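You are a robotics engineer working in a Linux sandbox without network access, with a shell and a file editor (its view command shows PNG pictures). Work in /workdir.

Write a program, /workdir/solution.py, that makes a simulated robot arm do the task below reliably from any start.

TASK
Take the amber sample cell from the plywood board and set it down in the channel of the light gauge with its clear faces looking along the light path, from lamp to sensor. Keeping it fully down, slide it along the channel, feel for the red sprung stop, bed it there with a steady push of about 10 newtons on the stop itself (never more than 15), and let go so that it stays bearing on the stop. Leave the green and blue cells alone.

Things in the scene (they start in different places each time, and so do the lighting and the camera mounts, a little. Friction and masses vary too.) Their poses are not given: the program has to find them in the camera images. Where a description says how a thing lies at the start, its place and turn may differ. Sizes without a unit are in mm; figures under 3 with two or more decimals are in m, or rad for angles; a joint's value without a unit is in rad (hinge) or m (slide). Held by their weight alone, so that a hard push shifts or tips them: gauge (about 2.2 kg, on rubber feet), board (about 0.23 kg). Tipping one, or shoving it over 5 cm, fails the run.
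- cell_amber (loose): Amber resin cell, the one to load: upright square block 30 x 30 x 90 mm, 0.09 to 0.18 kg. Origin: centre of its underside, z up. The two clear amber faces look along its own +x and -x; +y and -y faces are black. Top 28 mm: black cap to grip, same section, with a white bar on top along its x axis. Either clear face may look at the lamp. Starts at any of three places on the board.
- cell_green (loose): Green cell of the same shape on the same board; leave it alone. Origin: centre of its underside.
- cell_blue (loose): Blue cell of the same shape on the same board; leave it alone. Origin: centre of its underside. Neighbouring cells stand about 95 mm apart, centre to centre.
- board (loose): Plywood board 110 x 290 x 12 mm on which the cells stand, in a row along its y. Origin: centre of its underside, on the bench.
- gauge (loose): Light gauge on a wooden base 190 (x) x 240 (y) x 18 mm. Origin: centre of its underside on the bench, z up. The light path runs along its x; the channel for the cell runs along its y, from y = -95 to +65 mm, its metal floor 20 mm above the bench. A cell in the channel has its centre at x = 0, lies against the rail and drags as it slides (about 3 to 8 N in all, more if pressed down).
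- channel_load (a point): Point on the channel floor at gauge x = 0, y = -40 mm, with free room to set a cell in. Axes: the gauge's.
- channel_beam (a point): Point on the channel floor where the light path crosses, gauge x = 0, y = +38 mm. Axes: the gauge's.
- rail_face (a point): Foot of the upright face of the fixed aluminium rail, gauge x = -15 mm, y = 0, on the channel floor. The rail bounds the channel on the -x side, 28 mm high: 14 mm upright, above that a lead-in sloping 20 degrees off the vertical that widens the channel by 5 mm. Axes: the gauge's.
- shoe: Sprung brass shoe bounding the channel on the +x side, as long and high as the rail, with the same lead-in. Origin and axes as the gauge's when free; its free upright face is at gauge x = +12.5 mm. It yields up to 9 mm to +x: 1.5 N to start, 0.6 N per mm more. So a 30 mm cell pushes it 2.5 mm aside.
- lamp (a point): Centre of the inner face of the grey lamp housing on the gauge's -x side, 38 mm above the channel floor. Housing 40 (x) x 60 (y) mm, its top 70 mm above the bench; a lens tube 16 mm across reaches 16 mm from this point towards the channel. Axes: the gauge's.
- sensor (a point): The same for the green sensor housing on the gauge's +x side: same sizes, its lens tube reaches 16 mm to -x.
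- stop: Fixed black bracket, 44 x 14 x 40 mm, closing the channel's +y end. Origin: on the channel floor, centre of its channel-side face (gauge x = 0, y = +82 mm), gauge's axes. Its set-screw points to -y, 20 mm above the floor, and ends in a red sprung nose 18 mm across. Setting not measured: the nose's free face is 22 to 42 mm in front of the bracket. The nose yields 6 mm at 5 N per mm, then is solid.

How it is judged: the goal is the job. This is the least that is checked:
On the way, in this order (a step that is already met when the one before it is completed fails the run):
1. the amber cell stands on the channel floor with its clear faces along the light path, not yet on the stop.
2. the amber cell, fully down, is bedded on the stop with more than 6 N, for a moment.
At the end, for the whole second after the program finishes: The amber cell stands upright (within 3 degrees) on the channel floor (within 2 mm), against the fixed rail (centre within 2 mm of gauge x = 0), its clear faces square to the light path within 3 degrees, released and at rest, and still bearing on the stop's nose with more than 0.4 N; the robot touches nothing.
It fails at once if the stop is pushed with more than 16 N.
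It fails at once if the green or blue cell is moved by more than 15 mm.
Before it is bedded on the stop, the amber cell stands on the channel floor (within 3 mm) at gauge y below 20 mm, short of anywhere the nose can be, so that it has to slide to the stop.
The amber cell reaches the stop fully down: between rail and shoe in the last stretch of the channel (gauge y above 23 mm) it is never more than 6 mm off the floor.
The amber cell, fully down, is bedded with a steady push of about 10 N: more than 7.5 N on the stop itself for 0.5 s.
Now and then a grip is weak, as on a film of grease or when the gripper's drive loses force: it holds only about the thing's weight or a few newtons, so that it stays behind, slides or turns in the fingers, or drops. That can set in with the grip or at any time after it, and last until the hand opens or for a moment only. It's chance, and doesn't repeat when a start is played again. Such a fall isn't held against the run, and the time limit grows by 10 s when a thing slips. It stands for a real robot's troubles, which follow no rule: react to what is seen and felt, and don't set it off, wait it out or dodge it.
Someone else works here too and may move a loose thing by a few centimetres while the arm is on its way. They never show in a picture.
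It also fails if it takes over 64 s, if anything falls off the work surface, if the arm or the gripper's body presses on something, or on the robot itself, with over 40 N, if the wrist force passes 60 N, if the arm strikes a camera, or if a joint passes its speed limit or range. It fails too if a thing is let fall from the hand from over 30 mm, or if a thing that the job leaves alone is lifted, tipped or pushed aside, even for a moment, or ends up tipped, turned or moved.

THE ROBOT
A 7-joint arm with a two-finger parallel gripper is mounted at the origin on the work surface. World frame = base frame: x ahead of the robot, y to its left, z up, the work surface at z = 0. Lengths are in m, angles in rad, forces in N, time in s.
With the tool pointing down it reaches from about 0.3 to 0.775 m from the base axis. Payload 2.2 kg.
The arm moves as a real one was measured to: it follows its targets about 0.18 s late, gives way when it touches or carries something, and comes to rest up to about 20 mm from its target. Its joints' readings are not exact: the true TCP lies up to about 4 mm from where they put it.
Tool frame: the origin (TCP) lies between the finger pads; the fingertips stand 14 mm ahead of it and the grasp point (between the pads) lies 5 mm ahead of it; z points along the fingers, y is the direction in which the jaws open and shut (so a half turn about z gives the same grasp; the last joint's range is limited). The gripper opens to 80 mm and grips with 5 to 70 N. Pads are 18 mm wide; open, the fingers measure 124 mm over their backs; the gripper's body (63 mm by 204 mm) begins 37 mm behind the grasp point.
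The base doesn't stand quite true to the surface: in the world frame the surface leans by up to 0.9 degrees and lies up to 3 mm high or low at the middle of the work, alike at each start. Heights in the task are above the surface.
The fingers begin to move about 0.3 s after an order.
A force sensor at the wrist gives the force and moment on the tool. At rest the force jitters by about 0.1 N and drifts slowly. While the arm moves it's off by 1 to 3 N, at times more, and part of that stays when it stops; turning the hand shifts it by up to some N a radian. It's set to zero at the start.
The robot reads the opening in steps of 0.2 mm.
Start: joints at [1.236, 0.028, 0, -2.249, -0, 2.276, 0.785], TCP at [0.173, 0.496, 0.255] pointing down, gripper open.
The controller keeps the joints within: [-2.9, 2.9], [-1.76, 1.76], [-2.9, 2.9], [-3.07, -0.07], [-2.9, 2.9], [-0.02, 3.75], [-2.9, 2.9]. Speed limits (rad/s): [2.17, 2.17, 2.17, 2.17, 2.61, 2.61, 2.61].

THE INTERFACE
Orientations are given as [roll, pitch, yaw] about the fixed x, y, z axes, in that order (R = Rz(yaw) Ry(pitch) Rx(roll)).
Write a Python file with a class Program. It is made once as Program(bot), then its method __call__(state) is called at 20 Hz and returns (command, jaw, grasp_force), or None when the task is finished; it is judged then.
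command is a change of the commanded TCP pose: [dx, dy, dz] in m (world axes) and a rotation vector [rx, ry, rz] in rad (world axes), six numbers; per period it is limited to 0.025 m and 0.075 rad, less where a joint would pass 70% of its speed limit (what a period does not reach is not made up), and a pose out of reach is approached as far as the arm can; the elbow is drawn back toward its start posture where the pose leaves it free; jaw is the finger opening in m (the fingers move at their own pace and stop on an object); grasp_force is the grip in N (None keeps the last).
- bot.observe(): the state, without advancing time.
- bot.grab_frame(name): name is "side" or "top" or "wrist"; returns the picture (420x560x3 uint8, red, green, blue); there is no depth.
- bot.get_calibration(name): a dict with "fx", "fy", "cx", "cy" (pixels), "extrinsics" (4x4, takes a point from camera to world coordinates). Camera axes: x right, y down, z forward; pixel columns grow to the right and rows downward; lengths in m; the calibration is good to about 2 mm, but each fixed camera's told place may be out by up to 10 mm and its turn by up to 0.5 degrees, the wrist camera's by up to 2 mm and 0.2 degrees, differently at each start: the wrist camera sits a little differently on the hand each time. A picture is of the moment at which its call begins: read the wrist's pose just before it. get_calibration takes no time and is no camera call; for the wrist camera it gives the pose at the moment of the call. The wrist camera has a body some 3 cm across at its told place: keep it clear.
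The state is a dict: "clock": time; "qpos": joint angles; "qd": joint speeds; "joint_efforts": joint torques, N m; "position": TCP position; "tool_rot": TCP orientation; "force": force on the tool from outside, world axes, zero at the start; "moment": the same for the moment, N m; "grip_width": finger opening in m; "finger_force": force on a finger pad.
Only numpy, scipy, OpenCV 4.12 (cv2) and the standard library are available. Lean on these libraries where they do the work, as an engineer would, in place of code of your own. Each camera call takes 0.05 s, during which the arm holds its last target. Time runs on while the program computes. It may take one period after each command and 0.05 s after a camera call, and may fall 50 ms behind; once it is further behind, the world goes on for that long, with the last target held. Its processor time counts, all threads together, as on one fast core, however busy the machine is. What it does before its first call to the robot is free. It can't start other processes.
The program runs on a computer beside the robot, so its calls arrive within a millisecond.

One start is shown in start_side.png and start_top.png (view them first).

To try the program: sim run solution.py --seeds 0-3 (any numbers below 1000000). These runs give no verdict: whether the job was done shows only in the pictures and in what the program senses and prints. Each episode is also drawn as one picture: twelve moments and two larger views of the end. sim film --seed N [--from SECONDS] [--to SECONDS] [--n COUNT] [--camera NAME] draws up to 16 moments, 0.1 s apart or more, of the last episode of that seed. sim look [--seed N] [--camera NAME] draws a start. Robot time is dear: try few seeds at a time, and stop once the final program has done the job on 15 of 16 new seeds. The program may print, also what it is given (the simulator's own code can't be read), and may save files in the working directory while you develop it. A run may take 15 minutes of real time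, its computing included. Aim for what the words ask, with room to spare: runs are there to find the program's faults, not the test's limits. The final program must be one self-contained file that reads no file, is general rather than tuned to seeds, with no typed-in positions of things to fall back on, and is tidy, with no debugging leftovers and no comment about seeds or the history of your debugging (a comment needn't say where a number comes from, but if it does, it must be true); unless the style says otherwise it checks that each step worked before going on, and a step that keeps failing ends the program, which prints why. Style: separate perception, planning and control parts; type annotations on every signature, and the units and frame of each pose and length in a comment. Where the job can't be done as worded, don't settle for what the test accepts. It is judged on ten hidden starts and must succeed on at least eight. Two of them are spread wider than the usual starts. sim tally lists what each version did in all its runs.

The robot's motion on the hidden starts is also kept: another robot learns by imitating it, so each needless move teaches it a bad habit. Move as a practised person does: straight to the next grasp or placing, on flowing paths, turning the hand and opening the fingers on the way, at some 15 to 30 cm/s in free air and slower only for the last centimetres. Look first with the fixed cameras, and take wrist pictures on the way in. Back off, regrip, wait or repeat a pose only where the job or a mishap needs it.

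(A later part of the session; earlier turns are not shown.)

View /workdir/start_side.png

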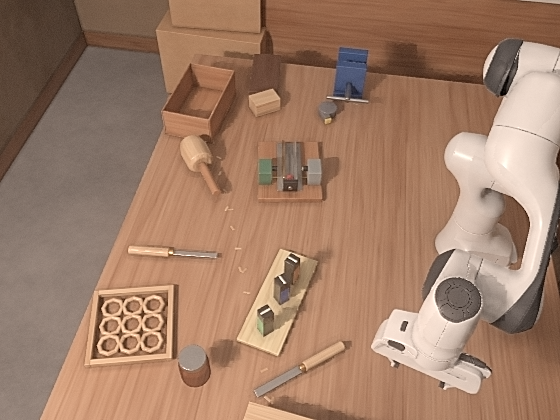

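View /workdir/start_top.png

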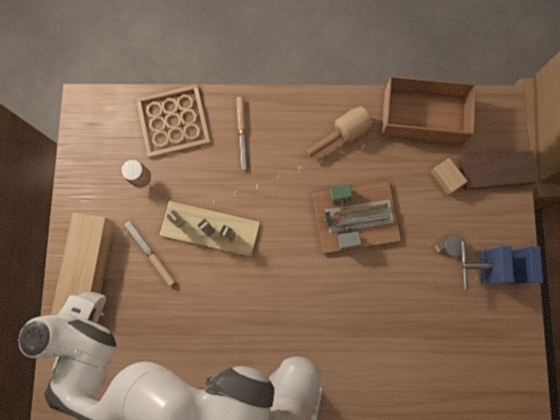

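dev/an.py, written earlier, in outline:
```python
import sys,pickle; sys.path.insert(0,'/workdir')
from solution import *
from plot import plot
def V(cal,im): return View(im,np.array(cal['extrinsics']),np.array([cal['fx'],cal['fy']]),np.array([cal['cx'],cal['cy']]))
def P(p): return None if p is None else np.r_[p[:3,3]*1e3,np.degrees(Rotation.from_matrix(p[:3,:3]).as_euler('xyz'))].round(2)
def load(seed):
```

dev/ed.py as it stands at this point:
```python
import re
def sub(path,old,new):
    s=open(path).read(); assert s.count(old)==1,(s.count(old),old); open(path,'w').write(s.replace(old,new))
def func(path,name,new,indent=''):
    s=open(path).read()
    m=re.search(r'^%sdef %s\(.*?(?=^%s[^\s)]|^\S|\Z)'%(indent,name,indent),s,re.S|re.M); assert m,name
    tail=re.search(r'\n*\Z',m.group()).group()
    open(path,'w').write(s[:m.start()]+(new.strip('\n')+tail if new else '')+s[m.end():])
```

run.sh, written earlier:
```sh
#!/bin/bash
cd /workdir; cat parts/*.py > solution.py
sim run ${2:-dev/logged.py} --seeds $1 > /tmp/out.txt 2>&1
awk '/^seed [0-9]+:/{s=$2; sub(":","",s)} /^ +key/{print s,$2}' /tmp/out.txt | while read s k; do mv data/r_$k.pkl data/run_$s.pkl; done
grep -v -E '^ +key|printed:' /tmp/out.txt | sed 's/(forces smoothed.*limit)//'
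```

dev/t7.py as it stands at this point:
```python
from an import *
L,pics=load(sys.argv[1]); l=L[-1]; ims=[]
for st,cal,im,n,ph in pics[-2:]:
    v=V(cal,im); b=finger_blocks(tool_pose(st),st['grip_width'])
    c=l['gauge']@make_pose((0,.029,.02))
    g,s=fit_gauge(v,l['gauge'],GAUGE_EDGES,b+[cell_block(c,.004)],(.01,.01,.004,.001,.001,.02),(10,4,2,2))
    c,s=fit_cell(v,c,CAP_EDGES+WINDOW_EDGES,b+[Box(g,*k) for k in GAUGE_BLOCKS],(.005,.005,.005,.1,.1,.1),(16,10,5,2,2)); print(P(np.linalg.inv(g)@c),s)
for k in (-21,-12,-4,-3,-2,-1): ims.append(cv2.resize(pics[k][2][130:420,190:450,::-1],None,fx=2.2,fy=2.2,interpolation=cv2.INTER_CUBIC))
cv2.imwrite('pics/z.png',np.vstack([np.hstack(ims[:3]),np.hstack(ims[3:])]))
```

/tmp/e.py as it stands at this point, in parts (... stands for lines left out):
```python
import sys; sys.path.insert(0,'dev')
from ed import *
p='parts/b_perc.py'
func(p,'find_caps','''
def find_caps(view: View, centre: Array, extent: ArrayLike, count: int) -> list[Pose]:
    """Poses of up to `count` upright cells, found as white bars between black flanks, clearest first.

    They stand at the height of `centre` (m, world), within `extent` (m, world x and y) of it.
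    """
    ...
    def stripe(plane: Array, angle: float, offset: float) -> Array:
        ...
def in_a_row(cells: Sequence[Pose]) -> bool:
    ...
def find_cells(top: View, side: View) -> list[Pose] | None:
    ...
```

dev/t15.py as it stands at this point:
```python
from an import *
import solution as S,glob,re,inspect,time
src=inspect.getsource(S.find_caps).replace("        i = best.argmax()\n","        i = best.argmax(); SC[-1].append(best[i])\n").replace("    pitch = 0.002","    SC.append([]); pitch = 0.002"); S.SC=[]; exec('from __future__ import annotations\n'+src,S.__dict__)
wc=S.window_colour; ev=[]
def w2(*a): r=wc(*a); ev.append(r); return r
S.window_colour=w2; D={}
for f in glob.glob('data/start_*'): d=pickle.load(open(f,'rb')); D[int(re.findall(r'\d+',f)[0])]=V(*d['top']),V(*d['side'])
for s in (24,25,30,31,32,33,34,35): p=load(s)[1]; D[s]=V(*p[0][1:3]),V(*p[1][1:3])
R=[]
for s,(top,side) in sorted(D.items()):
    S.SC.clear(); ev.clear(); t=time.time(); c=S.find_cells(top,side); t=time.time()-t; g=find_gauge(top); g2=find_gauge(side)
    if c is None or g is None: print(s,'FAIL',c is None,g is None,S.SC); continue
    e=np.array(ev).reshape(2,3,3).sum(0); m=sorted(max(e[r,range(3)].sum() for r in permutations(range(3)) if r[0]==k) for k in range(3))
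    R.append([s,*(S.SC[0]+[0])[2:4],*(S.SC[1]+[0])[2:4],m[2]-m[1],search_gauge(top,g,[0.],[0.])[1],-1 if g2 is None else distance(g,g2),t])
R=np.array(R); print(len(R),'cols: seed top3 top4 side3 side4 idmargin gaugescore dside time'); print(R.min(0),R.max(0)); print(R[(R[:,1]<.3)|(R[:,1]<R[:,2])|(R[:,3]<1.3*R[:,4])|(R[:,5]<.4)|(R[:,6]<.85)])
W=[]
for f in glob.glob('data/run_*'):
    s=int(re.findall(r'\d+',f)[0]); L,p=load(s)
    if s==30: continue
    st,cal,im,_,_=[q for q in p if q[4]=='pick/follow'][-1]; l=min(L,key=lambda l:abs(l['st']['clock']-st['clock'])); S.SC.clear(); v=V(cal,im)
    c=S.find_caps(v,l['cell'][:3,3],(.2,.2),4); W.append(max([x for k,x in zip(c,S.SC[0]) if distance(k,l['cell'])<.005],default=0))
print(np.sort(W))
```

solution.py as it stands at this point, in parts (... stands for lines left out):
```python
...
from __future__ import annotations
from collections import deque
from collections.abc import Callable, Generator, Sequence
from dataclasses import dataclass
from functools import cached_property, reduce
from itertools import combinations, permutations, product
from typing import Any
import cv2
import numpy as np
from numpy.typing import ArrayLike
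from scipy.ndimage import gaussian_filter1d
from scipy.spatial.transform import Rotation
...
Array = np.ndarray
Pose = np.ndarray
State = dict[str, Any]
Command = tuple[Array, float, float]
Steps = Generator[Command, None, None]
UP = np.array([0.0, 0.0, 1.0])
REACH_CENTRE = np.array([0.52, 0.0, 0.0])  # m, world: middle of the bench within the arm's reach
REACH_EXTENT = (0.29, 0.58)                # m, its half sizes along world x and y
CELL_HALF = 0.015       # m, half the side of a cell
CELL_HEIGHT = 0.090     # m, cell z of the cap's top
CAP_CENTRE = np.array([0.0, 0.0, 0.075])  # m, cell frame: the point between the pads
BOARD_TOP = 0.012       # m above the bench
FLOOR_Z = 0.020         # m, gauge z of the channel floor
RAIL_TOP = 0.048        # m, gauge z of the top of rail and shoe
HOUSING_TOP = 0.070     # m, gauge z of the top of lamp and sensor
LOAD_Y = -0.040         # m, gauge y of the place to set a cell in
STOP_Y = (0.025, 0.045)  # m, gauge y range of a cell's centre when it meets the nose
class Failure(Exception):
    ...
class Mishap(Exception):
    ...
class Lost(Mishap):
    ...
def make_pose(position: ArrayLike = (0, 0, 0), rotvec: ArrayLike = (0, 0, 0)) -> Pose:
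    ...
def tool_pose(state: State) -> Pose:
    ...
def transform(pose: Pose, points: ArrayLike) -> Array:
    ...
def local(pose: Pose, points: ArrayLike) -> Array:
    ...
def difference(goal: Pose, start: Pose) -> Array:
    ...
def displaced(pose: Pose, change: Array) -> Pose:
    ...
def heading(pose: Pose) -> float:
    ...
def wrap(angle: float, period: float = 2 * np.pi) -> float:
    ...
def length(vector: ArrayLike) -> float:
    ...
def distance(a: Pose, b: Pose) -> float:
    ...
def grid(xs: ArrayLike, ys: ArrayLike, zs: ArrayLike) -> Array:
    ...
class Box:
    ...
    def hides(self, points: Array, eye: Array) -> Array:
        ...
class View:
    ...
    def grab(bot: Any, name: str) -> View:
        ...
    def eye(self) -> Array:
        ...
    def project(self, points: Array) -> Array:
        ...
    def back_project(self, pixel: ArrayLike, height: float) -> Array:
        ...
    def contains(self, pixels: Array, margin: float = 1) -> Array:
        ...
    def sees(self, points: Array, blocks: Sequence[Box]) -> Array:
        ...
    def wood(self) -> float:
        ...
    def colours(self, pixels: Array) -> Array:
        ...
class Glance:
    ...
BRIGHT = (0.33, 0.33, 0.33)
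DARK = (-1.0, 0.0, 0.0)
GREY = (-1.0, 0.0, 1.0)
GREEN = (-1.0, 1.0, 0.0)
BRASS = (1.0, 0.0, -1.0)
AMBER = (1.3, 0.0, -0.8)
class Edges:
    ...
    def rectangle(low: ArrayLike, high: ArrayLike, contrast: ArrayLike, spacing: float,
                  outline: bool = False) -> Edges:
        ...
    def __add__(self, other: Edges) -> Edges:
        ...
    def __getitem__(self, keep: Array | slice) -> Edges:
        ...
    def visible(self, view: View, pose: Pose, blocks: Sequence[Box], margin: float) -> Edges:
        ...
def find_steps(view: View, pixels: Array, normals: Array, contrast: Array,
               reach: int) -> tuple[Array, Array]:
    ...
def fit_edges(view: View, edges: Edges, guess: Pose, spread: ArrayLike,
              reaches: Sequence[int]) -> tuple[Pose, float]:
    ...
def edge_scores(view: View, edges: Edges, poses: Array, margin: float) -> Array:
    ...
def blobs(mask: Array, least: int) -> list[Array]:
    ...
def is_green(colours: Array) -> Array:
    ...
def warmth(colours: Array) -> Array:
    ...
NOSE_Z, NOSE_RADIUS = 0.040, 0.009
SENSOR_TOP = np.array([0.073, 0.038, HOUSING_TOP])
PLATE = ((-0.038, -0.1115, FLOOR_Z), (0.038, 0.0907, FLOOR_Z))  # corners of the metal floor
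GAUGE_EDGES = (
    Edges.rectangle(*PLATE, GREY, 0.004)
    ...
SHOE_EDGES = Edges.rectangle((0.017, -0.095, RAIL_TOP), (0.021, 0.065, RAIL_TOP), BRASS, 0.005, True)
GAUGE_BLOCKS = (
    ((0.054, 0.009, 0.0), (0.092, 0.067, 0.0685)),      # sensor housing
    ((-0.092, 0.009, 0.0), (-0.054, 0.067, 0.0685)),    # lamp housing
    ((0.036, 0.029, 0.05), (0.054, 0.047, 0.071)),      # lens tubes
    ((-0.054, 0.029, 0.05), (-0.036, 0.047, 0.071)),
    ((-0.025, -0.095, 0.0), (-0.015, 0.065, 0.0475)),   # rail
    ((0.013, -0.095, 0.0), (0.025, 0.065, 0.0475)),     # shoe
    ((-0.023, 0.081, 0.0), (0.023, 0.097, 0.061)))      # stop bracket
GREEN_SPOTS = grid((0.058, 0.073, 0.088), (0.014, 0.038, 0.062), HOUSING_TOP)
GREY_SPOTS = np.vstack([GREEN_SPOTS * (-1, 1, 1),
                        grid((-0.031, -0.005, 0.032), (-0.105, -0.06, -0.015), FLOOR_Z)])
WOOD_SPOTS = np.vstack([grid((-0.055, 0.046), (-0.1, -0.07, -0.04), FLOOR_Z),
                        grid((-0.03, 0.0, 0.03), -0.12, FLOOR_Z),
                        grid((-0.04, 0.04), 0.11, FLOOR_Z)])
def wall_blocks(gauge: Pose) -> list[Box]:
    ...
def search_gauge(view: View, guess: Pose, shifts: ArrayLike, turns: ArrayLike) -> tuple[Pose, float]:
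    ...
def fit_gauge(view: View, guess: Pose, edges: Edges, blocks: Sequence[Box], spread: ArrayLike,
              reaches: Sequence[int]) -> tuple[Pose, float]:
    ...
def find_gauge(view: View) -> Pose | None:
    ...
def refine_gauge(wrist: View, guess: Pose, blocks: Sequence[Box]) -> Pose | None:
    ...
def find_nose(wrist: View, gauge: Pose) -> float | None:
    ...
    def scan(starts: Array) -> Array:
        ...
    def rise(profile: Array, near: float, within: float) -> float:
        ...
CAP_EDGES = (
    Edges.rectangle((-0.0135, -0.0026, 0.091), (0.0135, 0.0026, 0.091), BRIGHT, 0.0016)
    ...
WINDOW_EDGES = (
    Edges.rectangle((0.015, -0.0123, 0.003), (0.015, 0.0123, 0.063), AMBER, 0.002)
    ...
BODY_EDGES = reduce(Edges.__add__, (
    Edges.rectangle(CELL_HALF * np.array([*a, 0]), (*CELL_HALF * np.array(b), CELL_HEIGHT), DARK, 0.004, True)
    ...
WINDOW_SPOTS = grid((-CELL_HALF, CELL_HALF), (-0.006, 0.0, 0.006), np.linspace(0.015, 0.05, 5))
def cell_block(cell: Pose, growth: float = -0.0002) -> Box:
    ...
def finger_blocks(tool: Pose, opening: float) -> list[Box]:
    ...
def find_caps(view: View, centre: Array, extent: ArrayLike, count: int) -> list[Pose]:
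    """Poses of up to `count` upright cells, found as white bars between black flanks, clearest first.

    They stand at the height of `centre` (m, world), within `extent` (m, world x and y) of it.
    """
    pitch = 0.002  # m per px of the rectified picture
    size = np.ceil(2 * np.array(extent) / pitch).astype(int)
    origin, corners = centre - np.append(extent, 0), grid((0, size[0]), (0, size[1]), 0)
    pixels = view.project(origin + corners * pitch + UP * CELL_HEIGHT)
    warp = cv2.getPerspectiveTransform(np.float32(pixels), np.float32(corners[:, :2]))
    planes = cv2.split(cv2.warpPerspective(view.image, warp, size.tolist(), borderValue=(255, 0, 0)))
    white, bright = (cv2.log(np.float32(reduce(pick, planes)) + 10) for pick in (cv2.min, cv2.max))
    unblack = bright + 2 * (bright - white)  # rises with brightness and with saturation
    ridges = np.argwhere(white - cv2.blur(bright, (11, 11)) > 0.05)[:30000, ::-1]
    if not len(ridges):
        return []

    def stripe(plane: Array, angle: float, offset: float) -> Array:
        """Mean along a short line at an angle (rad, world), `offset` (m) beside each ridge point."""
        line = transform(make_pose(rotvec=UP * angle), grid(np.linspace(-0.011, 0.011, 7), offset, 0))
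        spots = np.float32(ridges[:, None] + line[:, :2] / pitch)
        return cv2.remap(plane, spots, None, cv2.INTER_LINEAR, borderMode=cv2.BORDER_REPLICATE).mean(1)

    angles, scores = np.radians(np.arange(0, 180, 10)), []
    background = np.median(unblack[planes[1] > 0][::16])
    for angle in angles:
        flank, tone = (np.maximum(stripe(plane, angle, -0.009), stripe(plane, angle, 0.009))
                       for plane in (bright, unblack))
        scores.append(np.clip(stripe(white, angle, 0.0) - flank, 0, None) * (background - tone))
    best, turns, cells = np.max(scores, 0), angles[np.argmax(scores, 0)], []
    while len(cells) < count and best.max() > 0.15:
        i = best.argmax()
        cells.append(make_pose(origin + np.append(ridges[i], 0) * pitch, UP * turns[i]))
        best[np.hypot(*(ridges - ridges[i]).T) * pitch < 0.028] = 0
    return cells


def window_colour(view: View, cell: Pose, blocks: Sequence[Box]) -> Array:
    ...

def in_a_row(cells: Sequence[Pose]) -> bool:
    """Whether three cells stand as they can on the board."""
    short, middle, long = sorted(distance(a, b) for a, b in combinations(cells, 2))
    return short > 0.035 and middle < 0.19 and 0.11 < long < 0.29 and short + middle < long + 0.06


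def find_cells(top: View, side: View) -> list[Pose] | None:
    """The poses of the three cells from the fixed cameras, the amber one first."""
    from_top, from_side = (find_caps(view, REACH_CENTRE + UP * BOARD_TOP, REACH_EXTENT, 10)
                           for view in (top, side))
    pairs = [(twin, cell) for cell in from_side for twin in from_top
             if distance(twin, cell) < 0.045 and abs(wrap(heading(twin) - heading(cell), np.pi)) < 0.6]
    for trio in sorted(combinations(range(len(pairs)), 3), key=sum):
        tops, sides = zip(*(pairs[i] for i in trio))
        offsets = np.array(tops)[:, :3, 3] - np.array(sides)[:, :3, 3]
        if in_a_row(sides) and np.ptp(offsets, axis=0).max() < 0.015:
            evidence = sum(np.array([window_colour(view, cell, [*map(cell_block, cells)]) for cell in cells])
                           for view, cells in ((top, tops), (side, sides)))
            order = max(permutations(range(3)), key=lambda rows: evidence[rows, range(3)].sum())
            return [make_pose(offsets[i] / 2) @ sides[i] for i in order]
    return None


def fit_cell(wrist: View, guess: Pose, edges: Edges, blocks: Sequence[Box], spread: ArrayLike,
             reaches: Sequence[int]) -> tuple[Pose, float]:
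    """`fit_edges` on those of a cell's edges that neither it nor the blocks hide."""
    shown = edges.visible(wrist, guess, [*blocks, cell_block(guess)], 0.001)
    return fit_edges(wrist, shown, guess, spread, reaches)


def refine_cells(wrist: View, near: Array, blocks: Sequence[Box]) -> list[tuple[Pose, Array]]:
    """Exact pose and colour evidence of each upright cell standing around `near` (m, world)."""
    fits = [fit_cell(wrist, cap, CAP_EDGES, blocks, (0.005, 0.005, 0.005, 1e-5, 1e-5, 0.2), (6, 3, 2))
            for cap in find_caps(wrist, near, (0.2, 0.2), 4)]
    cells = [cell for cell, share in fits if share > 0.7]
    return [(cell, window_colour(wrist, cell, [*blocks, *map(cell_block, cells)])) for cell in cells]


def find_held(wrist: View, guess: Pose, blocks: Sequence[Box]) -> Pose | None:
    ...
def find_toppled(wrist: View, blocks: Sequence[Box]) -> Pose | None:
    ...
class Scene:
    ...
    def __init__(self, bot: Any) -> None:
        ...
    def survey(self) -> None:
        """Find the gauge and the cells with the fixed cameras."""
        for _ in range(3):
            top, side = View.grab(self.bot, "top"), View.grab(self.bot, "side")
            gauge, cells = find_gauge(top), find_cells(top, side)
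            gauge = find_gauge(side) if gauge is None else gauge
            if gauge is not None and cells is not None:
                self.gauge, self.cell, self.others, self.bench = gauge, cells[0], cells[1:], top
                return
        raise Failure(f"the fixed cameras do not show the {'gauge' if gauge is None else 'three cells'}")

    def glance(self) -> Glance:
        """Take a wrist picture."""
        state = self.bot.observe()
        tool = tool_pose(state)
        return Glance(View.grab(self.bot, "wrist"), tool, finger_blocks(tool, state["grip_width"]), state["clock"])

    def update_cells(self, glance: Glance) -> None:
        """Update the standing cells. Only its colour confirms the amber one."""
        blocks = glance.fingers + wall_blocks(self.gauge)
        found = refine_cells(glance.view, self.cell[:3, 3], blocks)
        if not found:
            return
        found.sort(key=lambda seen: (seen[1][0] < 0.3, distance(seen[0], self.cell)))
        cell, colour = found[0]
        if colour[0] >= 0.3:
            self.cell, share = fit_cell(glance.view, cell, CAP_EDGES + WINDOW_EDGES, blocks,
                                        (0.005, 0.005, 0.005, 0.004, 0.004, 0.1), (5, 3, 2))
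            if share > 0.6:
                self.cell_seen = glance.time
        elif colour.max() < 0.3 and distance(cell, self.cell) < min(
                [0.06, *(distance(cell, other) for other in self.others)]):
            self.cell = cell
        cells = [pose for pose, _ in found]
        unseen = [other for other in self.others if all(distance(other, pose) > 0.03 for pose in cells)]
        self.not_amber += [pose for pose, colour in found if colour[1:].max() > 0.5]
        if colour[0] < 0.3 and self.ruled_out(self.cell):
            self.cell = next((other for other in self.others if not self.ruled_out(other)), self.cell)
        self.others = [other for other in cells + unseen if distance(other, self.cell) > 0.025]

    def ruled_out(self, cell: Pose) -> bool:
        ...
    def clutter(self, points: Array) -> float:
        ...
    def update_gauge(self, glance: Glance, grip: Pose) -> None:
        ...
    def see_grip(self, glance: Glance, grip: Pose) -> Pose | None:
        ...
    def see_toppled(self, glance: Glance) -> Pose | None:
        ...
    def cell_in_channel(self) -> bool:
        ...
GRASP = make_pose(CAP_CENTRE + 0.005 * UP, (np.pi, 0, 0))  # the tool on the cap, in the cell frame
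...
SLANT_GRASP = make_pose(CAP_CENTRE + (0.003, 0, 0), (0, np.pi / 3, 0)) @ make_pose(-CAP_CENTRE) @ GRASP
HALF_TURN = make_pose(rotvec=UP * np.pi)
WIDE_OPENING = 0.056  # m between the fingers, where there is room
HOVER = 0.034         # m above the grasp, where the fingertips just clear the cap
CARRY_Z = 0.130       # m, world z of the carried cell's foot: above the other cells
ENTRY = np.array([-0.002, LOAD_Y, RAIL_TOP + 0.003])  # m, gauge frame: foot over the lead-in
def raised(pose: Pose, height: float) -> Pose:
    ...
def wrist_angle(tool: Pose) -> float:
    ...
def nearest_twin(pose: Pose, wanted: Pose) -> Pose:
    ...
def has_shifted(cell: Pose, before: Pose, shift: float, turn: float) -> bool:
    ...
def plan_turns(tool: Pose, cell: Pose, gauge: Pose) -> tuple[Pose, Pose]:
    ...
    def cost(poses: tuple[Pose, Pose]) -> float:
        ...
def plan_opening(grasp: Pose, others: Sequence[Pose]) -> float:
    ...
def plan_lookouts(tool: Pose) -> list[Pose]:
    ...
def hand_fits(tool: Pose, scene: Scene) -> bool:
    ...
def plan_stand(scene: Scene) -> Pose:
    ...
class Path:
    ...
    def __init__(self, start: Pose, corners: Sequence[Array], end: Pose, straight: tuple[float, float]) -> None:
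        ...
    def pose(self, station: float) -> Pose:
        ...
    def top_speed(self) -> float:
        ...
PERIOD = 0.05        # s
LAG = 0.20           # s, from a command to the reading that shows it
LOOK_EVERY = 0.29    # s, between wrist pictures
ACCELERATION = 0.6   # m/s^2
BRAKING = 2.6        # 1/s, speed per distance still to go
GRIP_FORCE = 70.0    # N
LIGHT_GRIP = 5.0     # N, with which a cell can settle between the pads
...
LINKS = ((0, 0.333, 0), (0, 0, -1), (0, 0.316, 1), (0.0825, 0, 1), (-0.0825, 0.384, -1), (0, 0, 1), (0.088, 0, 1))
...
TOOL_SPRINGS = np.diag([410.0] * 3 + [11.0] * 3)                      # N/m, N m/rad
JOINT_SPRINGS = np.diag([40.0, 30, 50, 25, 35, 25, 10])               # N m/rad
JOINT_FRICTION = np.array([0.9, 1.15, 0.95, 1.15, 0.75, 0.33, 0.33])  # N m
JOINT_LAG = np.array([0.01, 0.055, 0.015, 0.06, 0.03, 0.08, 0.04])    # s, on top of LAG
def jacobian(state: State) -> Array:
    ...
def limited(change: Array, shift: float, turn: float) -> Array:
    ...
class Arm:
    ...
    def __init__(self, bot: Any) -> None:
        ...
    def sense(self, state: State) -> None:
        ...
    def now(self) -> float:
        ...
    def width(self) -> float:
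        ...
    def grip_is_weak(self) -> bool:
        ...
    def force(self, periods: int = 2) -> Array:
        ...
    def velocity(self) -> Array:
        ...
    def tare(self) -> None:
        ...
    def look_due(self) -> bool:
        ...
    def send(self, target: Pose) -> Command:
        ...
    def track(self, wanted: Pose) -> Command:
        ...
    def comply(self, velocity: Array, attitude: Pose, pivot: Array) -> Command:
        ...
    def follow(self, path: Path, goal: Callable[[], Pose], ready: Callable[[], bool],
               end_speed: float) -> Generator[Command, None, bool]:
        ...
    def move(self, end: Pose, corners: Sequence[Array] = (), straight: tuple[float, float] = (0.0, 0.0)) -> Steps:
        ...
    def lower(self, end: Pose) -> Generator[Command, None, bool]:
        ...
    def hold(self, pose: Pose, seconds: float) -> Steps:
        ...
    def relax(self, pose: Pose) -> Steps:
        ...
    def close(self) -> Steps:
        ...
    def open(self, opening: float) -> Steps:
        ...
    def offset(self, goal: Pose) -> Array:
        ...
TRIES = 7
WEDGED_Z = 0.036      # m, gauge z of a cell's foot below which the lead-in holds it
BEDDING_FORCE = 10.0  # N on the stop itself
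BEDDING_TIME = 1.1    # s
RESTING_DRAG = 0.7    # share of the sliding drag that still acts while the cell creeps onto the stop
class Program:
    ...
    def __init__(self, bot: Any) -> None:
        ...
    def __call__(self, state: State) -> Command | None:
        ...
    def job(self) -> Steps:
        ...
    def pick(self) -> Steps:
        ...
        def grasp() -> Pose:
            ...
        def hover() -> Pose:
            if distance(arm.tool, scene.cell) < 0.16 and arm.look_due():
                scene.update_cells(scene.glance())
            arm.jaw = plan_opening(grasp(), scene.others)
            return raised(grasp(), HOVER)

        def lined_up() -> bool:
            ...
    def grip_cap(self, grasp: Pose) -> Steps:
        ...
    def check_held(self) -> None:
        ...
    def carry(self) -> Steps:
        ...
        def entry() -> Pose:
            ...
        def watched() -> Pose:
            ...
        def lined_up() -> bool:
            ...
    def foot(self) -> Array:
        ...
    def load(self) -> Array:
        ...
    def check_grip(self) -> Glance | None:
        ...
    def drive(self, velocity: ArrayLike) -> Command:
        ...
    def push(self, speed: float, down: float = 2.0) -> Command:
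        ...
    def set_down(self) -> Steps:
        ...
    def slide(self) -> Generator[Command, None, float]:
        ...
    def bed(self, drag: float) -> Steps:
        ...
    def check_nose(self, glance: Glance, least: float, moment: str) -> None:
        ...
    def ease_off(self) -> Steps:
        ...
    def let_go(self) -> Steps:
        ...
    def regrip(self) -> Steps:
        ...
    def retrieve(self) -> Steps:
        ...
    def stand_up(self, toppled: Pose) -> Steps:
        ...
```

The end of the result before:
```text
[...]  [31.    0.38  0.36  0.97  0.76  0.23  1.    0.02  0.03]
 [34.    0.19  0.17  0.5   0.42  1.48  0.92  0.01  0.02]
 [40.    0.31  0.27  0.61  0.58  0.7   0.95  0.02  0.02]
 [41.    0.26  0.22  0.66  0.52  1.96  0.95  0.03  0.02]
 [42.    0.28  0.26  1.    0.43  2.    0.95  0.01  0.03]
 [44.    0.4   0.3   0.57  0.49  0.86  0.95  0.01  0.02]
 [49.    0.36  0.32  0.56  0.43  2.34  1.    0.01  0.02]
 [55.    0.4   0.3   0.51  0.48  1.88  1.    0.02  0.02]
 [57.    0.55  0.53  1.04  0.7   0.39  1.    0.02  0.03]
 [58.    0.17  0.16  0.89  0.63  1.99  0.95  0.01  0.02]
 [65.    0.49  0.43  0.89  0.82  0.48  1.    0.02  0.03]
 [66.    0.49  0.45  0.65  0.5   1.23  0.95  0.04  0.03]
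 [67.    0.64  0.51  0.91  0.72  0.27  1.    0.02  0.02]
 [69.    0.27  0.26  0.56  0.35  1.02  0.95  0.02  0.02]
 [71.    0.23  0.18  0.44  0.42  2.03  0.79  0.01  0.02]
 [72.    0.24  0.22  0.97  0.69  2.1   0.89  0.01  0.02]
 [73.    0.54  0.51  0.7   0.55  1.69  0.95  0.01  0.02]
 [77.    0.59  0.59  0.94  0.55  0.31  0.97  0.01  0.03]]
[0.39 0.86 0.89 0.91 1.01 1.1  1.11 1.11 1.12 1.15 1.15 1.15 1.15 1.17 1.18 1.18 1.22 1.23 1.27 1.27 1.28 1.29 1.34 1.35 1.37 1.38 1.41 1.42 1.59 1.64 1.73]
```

```bash
cd /workdir; cat > dev/t16.py <<'E'
from an import *
ims=[]
for s in (74,58,71,67):
    d=pickle.load(open(f'data/start_{s}.pkl','rb')); r=[]
    for n in('top','side'):
        v=V(*d[n]); c=find_caps(v,REACH_CENTRE+UP*.012,REACH_EXTENT,10); im=v.image.copy()
        if s==74: print([P(x)[[0,1,5]] for x in c])
        for i,k in enumerate(c): u=v.project(transform(k,(0,0,.09))).astype(int); cv2.putText(im,str(i),(int(u[0])+7,int(u[1])-4),0,.4,(0,255,255))
        r.append(im)
    ims.append(np.vstack(r))
cv2.imwrite('pics/z.png',np.hstack(ims)[...,::-1])
E
python3 dev/t16.py
```

View /workdir/pics/z.png

```text
[array([ 404., -506.,    0.]), array([652., 208.,  30.]), array([ 376., -506.,    0.]), array([ 348., -562.,   90.]), array([596., 292., 110.]), array([ 324., -506.,    0.])]
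[array([612., 302., 110.]), array([570., 386., 130.]), array([668., 216.,  30.]), array([ 416., -452.,    0.]), array([ 346., -450.,    0.]), array([ 388., -452.,    0.]), array([ 370., -474.,   90.]), array([ 318., -450.,  170.])]
```

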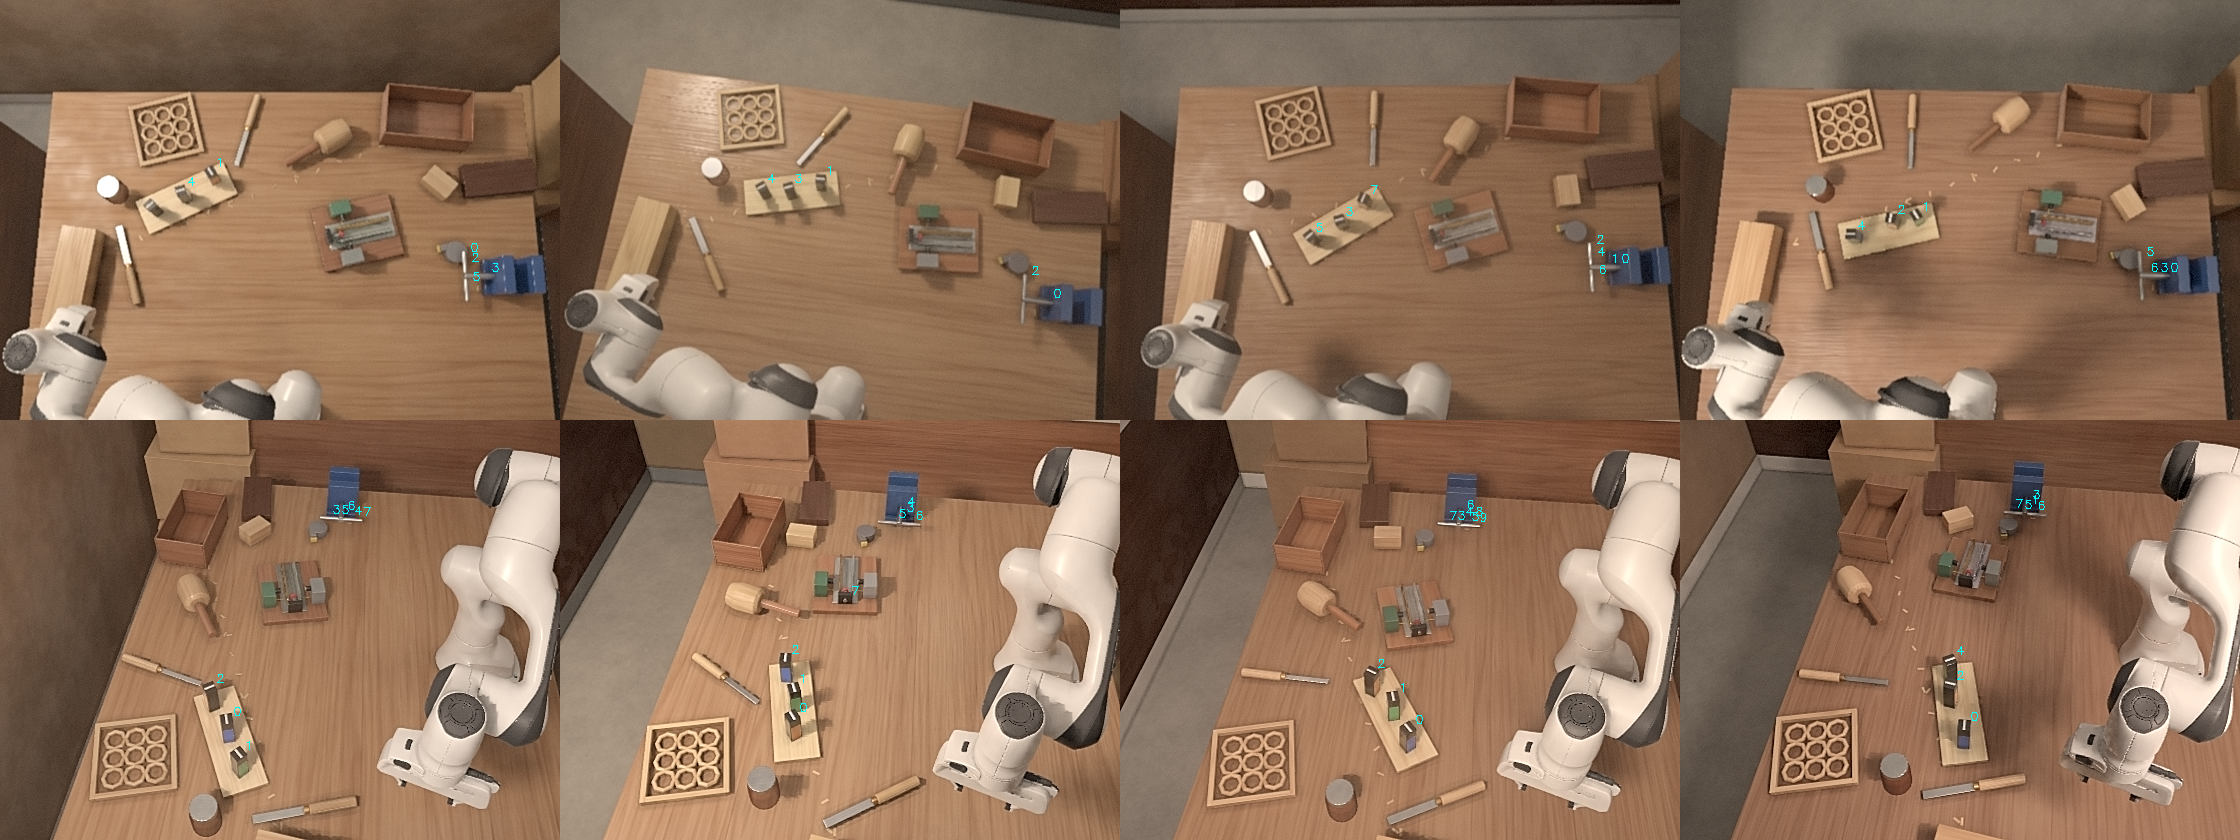

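```bash
cd /workdir; cat > /tmp/e.py <<'E'
import sys; sys.path.insert(0,'dev')
from ed import *
p='parts/b_perc.py'
sub(p,'best.max() > 0.15:','best.max() > 0.08:')
sub(p,'short > 0.035 and middle < 0.19 and 0.11 < long','short > 0.04 and middle < 0.19 and 0.13 < long')
func(p,'find_cells','''
def find_cells(view: View, other: View) -> list[Pose] | None:
    """The poses of the three cells, the amber one first.

    One fixed camera has to show them all; the other has to confirm at least one.
    """
    caps, twins = (find_caps(each, REACH_CENTRE + UP * BOARD_TOP, REACH_EXTENT, 14) for each in (view, other))

    def offsets(row: Sequence[Pose]) -> list[Array]:
        """By how much (m, world) the other camera differs, for each cell that it shows too."""
        return [twin[:3, 3] - cell[:3, 3] for cell in row
                for twin in sorted(twins, key=lambda pose: distance(pose, cell))[:1]
                if distance(twin, cell) < 0.04 and abs(wrap(heading(twin) - heading(cell), np.pi)) < 0.6]

    row = max(filter(in_a_row, combinations(caps, 3)), key=lambda cells: min(len(offsets(cells)), 2), default=())
    if not offsets(row):
        return None
    offset = np.median(offsets(row), axis=0)
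    evidence = sum(np.array([window_colour(each, cell, [*map(cell_block, cells)]) for cell in cells])
                   for each, cells in ((view, row), (other, [make_pose(offset) @ cell for cell in row])))
    order = max(permutations(range(3)), key=lambda rows: evidence[rows, range(3)].sum())
    return [make_pose(offset / 2) @ row[i] for i in order]
''')
sub(p,'find_gauge(top), find_cells(top, side)','find_gauge(top), find_cells(side, top) or find_cells(top, side)')
E
python3 /tmp/e.py; cat parts/*.py > solution.py; cat > dev/t17.py <<'E'
from an import *
import glob,re,time
D={}
for f in glob.glob('data/start_*'): d=pickle.load(open(f,'rb')); D[int(re.findall(r'\d+',f)[0])]=V(*d['top']),V(*d['side'])
for s in (24,25,30,31,32,33,34,35): p=load(s)[1]; D[s]=V(*p[0][1:3]),V(*p[1][1:3])
ims=[];T=0
for s,(top,side) in sorted(D.items()):
    t=time.time(); c=find_cells(side,top); T=max(T,time.time()-t); c2=find_cells(top,side)
    if c2 is None or distance(c[0],c2[0])>.01: print(s,'top-first differs',c2 is None)
    m=side.project(np.mean([transform(k,(0,0,.04)) for k in c],0)); im=cv2.resize(cv2.getRectSubPix(side.image,(76,110),tuple(m)),None,fx=2,fy=2,interpolation=cv2.INTER_CUBIC)
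    for k,n in zip(c,'Agb'): u=(side.project(transform(k,(0,0,.06)))-m+(38,55))*2; cv2.putText(im,n,(int(u[0])+18,int(u[1])),0,.5,(0,255,255),2 if n=='A' else 1)
    cv2.putText(im,str(s),(2,14),0,.5,(255,255,255)); ims.append(im)
print(T); cv2.imwrite('pics/z.png',np.vstack([np.hstack(ims[i:i+12]) for i in range(0,72,12)])[...,::-1])
E
python3 dev/t17.py
```

View /workdir/pics/z.png

```text
0.03148031234741211
```

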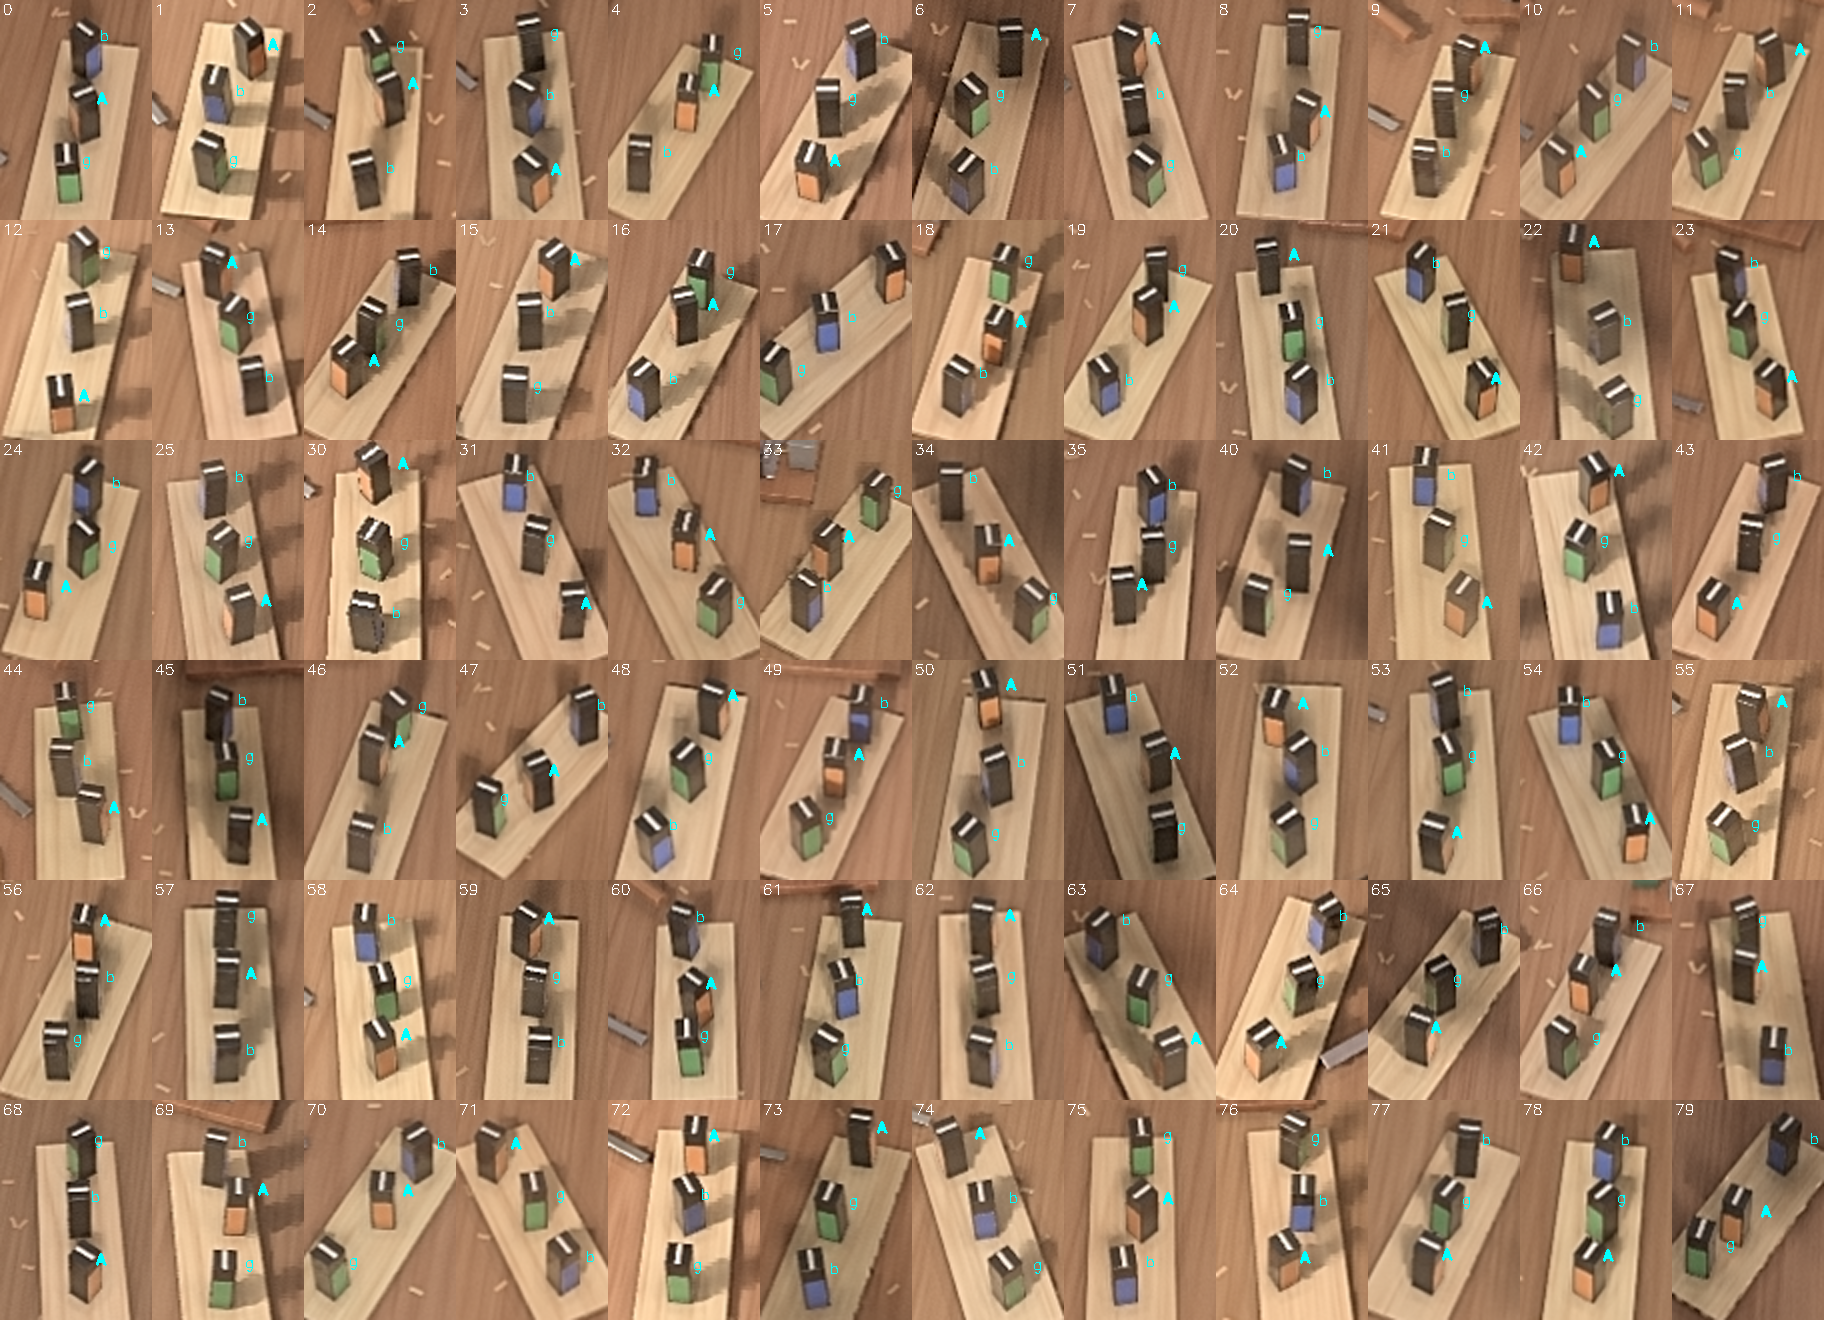

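```bash
cd /workdir; cat > /tmp/e.py <<'E'
import sys; sys.path.insert(0,'dev')
from ed import *
p='parts/b_perc.py'
func(p,'refine_cells','''
def refine_cells(wrist: View, near: Array, blocks: Sequence[Box]) -> list[tuple[Pose, bool | None]]:
    """Exact pose of each upright cell around `near` (m, world), and whether it is amber (None: unsure)."""
    fits = [fit_cell(wrist, cap, CAP_EDGES, blocks, (0.005, 0.005, 0.005, 1e-5, 1e-5, 0.2), (6, 3, 2))
            for cap in find_caps(wrist, near, (0.2, 0.2), 4)]
    cells, found = [cell for cell, share in fits if share > 0.7], []
    for cell in cells:
        colour = window_colour(wrist, cell, [*blocks, *map(cell_block, cells)])
        if colour[0] >= 0.3:
            pose, share = fit_cell(wrist, cell, CAP_EDGES + WINDOW_EDGES, blocks,
                                   (0.005, 0.005, 0.005, 0.004, 0.004, 0.1), (5, 3, 2))
            found.append((pose, True) if share > 0.6 else (cell, None))
        else:
            found.append((cell, False if colour.max() > 0.5 else None))
    return found
''')
func(p,'update_cells','''
    def update_cells(self, glance: Glance) -> None:
        """Update the standing cells. Only its clear face confirms the amber one."""
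        found = refine_cells(glance.view, self.cell[:3, 3], glance.fingers + wall_blocks(self.gauge))
        if not found:
            return
        self.not_amber += [pose for pose, amber in found if amber is False]
        cell, amber = min(found, key=lambda seen: (not seen[1], distance(seen[0], self.cell)))
        if amber:
            self.cell, self.cell_seen = cell, glance.time
        elif self.ruled_out(self.cell):
            self.cell = next((other for other in self.others if not self.ruled_out(other)), self.cell)
        elif distance(cell, self.cell) < min([0.06, *(distance(cell, other) for other in self.others)]):
            self.cell = cell
        cells = [pose for pose, _ in found]
        unseen = [other for other in self.others if all(distance(other, pose) > 0.03 for pose in cells)]
        self.others = [other for other in cells + unseen if distance(other, self.cell) > 0.025]
''','    ')
E
python3 /tmp/e.py; for s in 30 57 74; do dev/run.sh $s solution.py | grep -v -E 'drawn|1 run'; done; sed -n '/^# Perception: the gauge/,/^def find_caps/p' solution.py; awk 'length>118' solution.py; wc -l solution.py; python3 - <<'E'
import ast,re
s=open('solution.py').read(); t=ast.parse(s)
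for n in ast.walk(t):
    if isinstance(n,ast.FunctionDef):
        if n.returns is None or any(a.annotation is None and a.arg!='self' for a in n.args.args): print('untyped',n.name)
        if len(re.findall(r'\b'+n.name+r'\b',s))<2 and not n.name.startswith('__'): print('unused',n.name)
for w in set(re.findall(r'^([A-Z_]+) =',s,re.M)):
    if len(re.findall(r'\b'+w+r'\b',s))<2: print('unused',w)
E
```

```text
seed 30: ran (22.15 s)
  peaks : {'wrist_N': 14.49, 'joint_speed': 0.32}
    Mishap at 8.3 s: the grip gave way.
    Pushing with 14.4 N; the sliding drag was 6.6 N.
    With the cell bedded, the nose is pressed in by 2.01 mm.
    With the cell released, the nose is pressed in by 0.69 mm.
    Done: the amber cell is bedded on the stop and released.
seed 57: ran (21.25 s)
  peaks : {'wrist_N': 12.58, 'joint_speed': 0.32}
    Mishap at 3.9 s: the grip gave way.
    Pushing with 12.9 N; the sliding drag was 4.4 N.
    With the cell bedded, the nose is pressed in by 2.06 mm.
    With the cell released, the nose is pressed in by 0.50 mm.
    Done: the amber cell is bedded on the stop and released.
seed 74: ran (20.0 s)
  peaks : {'wrist_N': 13.65, 'joint_speed': 0.38}
    Pushing with 13.8 N; the sliding drag was 5.7 N.
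    With the cell bedded, the nose is pressed in by 2.02 mm.
    With the cell released, the nose is pressed in by 0.82 mm.
    Done: the amber cell is bedded on the stop and released.
# Perception: the gauge (sizes in m, gauge frame)
# ----------------------------------------------------------------------------

NOSE_Z, NOSE_RADIUS = 0.040, 0.009
SENSOR_TOP = np.array([0.073, 0.038, HOUSING_TOP])
PLATE = ((-0.038, -0.1115, FLOOR_Z), (0.038, 0.0907, FLOOR_Z))  # corners of the metal floor
GAUGE_EDGES = (
    Edges.rectangle(*PLATE, GREY, 0.004)
    + Edges.rectangle((0.0535, 0.0086, 0.069), (0.0929, 0.0674, 0.069), GREEN, 0.004, True)
    + Edges.rectangle((-0.0929, 0.0086, 0.069), (-0.0535, 0.0674, 0.069), GREY, 0.004, True))
SHOE_EDGES = Edges.rectangle((0.017, -0.095, RAIL_TOP), (0.021, 0.065, RAIL_TOP), BRASS, 0.005, True)
GAUGE_BLOCKS = (
    ((0.054, 0.009, 0.0), (0.092, 0.067, 0.0685)),      # sensor housing
    ((-0.092, 0.009, 0.0), (-0.054, 0.067, 0.0685)),    # lamp housing
    ((0.036, 0.029, 0.05), (0.054, 0.047, 0.071)),      # lens tubes
    ((-0.054, 0.029, 0.05), (-0.036, 0.047, 0.071)),
    ((-0.025, -0.095, 0.0), (-0.015, 0.065, 0.0475)),   # rail
    ((0.013, -0.095, 0.0), (0.025, 0.065, 0.0475)),     # shoe
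    ((-0.023, 0.081, 0.0), (0.023, 0.097, 0.061)))      # stop bracket
GREEN_SPOTS = grid((0.058, 0.073, 0.088), (0.014, 0.038, 0.062), HOUSING_TOP)
GREY_SPOTS = np.vstack([GREEN_SPOTS * (-1, 1, 1),
                        grid((-0.031, -0.005, 0.032), (-0.105, -0.06, -0.015), FLOOR_Z)])
WOOD_SPOTS = np.vstack([grid((-0.055, 0.046), (-0.1, -0.07, -0.04), FLOOR_Z),
                        grid((-0.03, 0.0, 0.03), -0.12, FLOOR_Z),
                        grid((-0.04, 0.04), 0.11, FLOOR_Z)])


def wall_blocks(gauge: Pose) -> list[Box]:
    """Rail, shoe and lens tubes with a margin, as they hide the foot of a cell in the channel."""
    return [*(Box(gauge, (x, -0.1, 0), (x + 0.008, 0.07, RAIL_TOP + 0.008)) for x in (0.019, -0.027)),
            *(Box(gauge, *corners) for corners in GAUGE_BLOCKS[2:4])]


def search_gauge(view: View, guess: Pose, shifts: ArrayLike, turns: ArrayLike) -> tuple[Pose, float]:
    """The gauge pose whose colours suit the picture best, and its score from 0 to 1.

    The guess is shifted along world x and y (m) and turned about its sensor housing (rad).
    """
    offsets, best = grid(shifts, shifts, 0.0), (guess, 0.0)
    spots = np.vstack([GREEN_SPOTS, GREY_SPOTS, WOOD_SPOTS])
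    kinds = np.repeat([0, 1, 2], [len(GREEN_SPOTS), len(GREY_SPOTS), len(WOOD_SPOTS)])
    for turn in turns:
        pose = guess @ make_pose(SENSOR_TOP, UP * turn) @ make_pose(-SENSOR_TOP)
        pixels = view.project(transform(pose, spots) + offsets[:, None])
        colours = view.colours(pixels)
        seen = np.where(is_green(colours), 0, np.where(warmth(colours) < 0.6 * view.wood, 1, 2))
        scores = np.where(view.contains(pixels), seen == kinds, 0.5).mean(1)
        scores -= 0.1 * np.linalg.norm(offsets, axis=1)
        if scores.max() > best[1]:
            best = make_pose(offsets[scores.argmax()]) @ pose, float(scores.max())
    return best


def fit_gauge(view: View, guess: Pose, edges: Edges, blocks: Sequence[Box], spread: ArrayLike,
              reaches: Sequence[int]) -> tuple[Pose, float]:
    """`fit_edges` on those of the gauge's edges that neither it nor the blocks hide."""
    blocks = [*blocks, *(Box(guess, *corners) for corners in GAUGE_BLOCKS)]
    return fit_edges(view, edges.visible(view, guess, blocks, 0.003), guess, spread, reaches)


def find_gauge(view: View) -> Pose | None:
    """The gauge's pose from a fixed camera's picture, to about a centimetre."""
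    found = []
    for pixel in blobs(is_green(cv2.blur(view.image, (3, 3))), 40)[:6]:
        guess = make_pose(view.back_project(pixel, HOUSING_TOP) - SENSOR_TOP)
        found.append(search_gauge(view, guess, (-0.008, 0, 0.008), np.radians(np.arange(0, 360, 5))))
    pose, score = max(found, key=lambda result: result[1], default=(None, 0.0))
    if score < 0.7:
        return None
    return fit_gauge(view, pose, GAUGE_EDGES, [], (0.01, 0.01, 1e-5, 1e-5, 1e-5, 0.1), (3, 2))[0]


def refine_gauge(wrist: View, guess: Pose, blocks: Sequence[Box]) -> Pose | None:
    """The gauge's exact pose from a wrist picture, even if it was moved some centimetres."""
    level = make_pose(guess[:3, 3], UP * heading(guess))
    pose, score = search_gauge(wrist, level, [0.0], [0.0])
    if score < 0.93:
        pose, _ = search_gauge(wrist, level, np.linspace(-0.06, 0.06, 13), np.linspace(-0.3, 0.3, 7))
        pose, score = search_gauge(wrist, pose, np.linspace(-0.008, 0.008, 5), (0, -0.04, 0.04))
    if score < 0.8:
        return None
    edges = GAUGE_EDGES + SHOE_EDGES
    pose, _ = fit_gauge(wrist, pose, GAUGE_EDGES, blocks, (0.01, 0.01, 0.002, 1e-5, 1e-5, 0.05), (14, 7))
    pose, share = fit_gauge(wrist, pose, edges, blocks, (0.01, 0.01, 0.004, 0.006, 0.006, 0.05), (5, 2))
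    return pose if share > 0.7 else None


def find_nose(wrist: View, gauge: Pose) -> float | None:
    """Gauge y (m) of the back edge of the stop's red nose, measured from the nearer housing's middle."""
    ys = np.arange(0.0, 0.08, 0.0001)

    def scan(starts: Array) -> Array:
        """Mean RGB along lines in gauge y from the given points (m, gauge frame)."""
        return wrist.colours(wrist.project(transform(gauge, starts[:, None] + grid(0, ys, 0)))).mean(0)

    def rise(profile: Array, near: float, within: float) -> float:
        """Gauge y (m) of the profile's steepest rise within a distance (m) of `near` (m)."""
        slope = np.clip(gaussian_filter1d(profile, 3, order=1), 0, None) * (np.abs(ys - near) < within)
        return float(np.average(ys, weights=np.clip(slope - 0.5 * slope.max(), 0, None) + 1e-12))

    eye = local(gauge, wrist.eye)
    angles = np.arctan2(eye[2] - NOSE_Z, eye[0]) + np.linspace(-0.9, 0.9, 25)
    nose = scan(np.column_stack([np.cos(angles), 0 * angles, np.sin(angles)]) * NOSE_RADIUS + UP * NOSE_Z)
    red = np.flatnonzero(nose @ GREEN < -0.5 * (nose.mean(1) + 5))
    if len(red) < 20:
        return None
    housing = scan(grid(np.sign(eye[0]) * np.linspace(0.06, 0.082, 20), 0, HOUSING_TOP)) @ GREY
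    middle = (rise(housing, 0.008, 0.006) + rise(-housing, 0.068, 0.006)) / 2
    return rise(nose @ GREEN, ys[red[-1]], 0.002) - middle + SENSOR_TOP[1]


# ----------------------------------------------------------------------------
# Perception: the cells (sizes in m, cell frame)
# ----------------------------------------------------------------------------

CAP_EDGES = (
    Edges.rectangle((-0.0135, -0.0026, 0.091), (0.0135, 0.0026, 0.091), BRIGHT, 0.0016)
    + Edges.rectangle((-0.015, -0.015, CELL_HEIGHT), (0.015, 0.015, CELL_HEIGHT), DARK, 0.003, True))
WINDOW_EDGES = (
    Edges.rectangle((0.015, -0.0123, 0.003), (0.015, 0.0123, 0.063), AMBER, 0.002)
    + Edges.rectangle((-0.015, -0.0123, 0.003), (-0.015, 0.0123, 0.063), AMBER, 0.002))
BODY_EDGES = reduce(Edges.__add__, (
    Edges.rectangle(CELL_HALF * np.array([*a, 0]), (*CELL_HALF * np.array(b), CELL_HEIGHT), DARK, 0.004, True)
    for a, b in (((-1, -1), (1, -1)), ((-1, 1), (1, 1)), ((-1, -1), (-1, 1)), ((1, -1), (1, 1)))))
WINDOW_SPOTS = grid((-CELL_HALF, CELL_HALF), (-0.006, 0.0, 0.006), np.linspace(0.015, 0.05, 5))


def cell_block(cell: Pose, growth: float = -0.0002) -> Box:
    """A cell's body, enlarged by `growth` (m) all round."""
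    return Box(cell, np.array([-CELL_HALF, -CELL_HALF, 0]) - growth,
               np.array([CELL_HALF, CELL_HALF, CELL_HEIGHT]) + growth)


def finger_blocks(tool: Pose, opening: float) -> list[Box]:
    """The two fingers (m, tool frame) at an opening (m)."""
    return [Box(tool, (-0.011, y, -0.05), (0.011, y + 0.025, 0.015))
            for y in (opening / 2 - 0.001, -opening / 2 - 0.024)]


def find_caps(view: View, centre: Array, extent: ArrayLike, count: int) -> list[Pose]:
1331 solution.py
```

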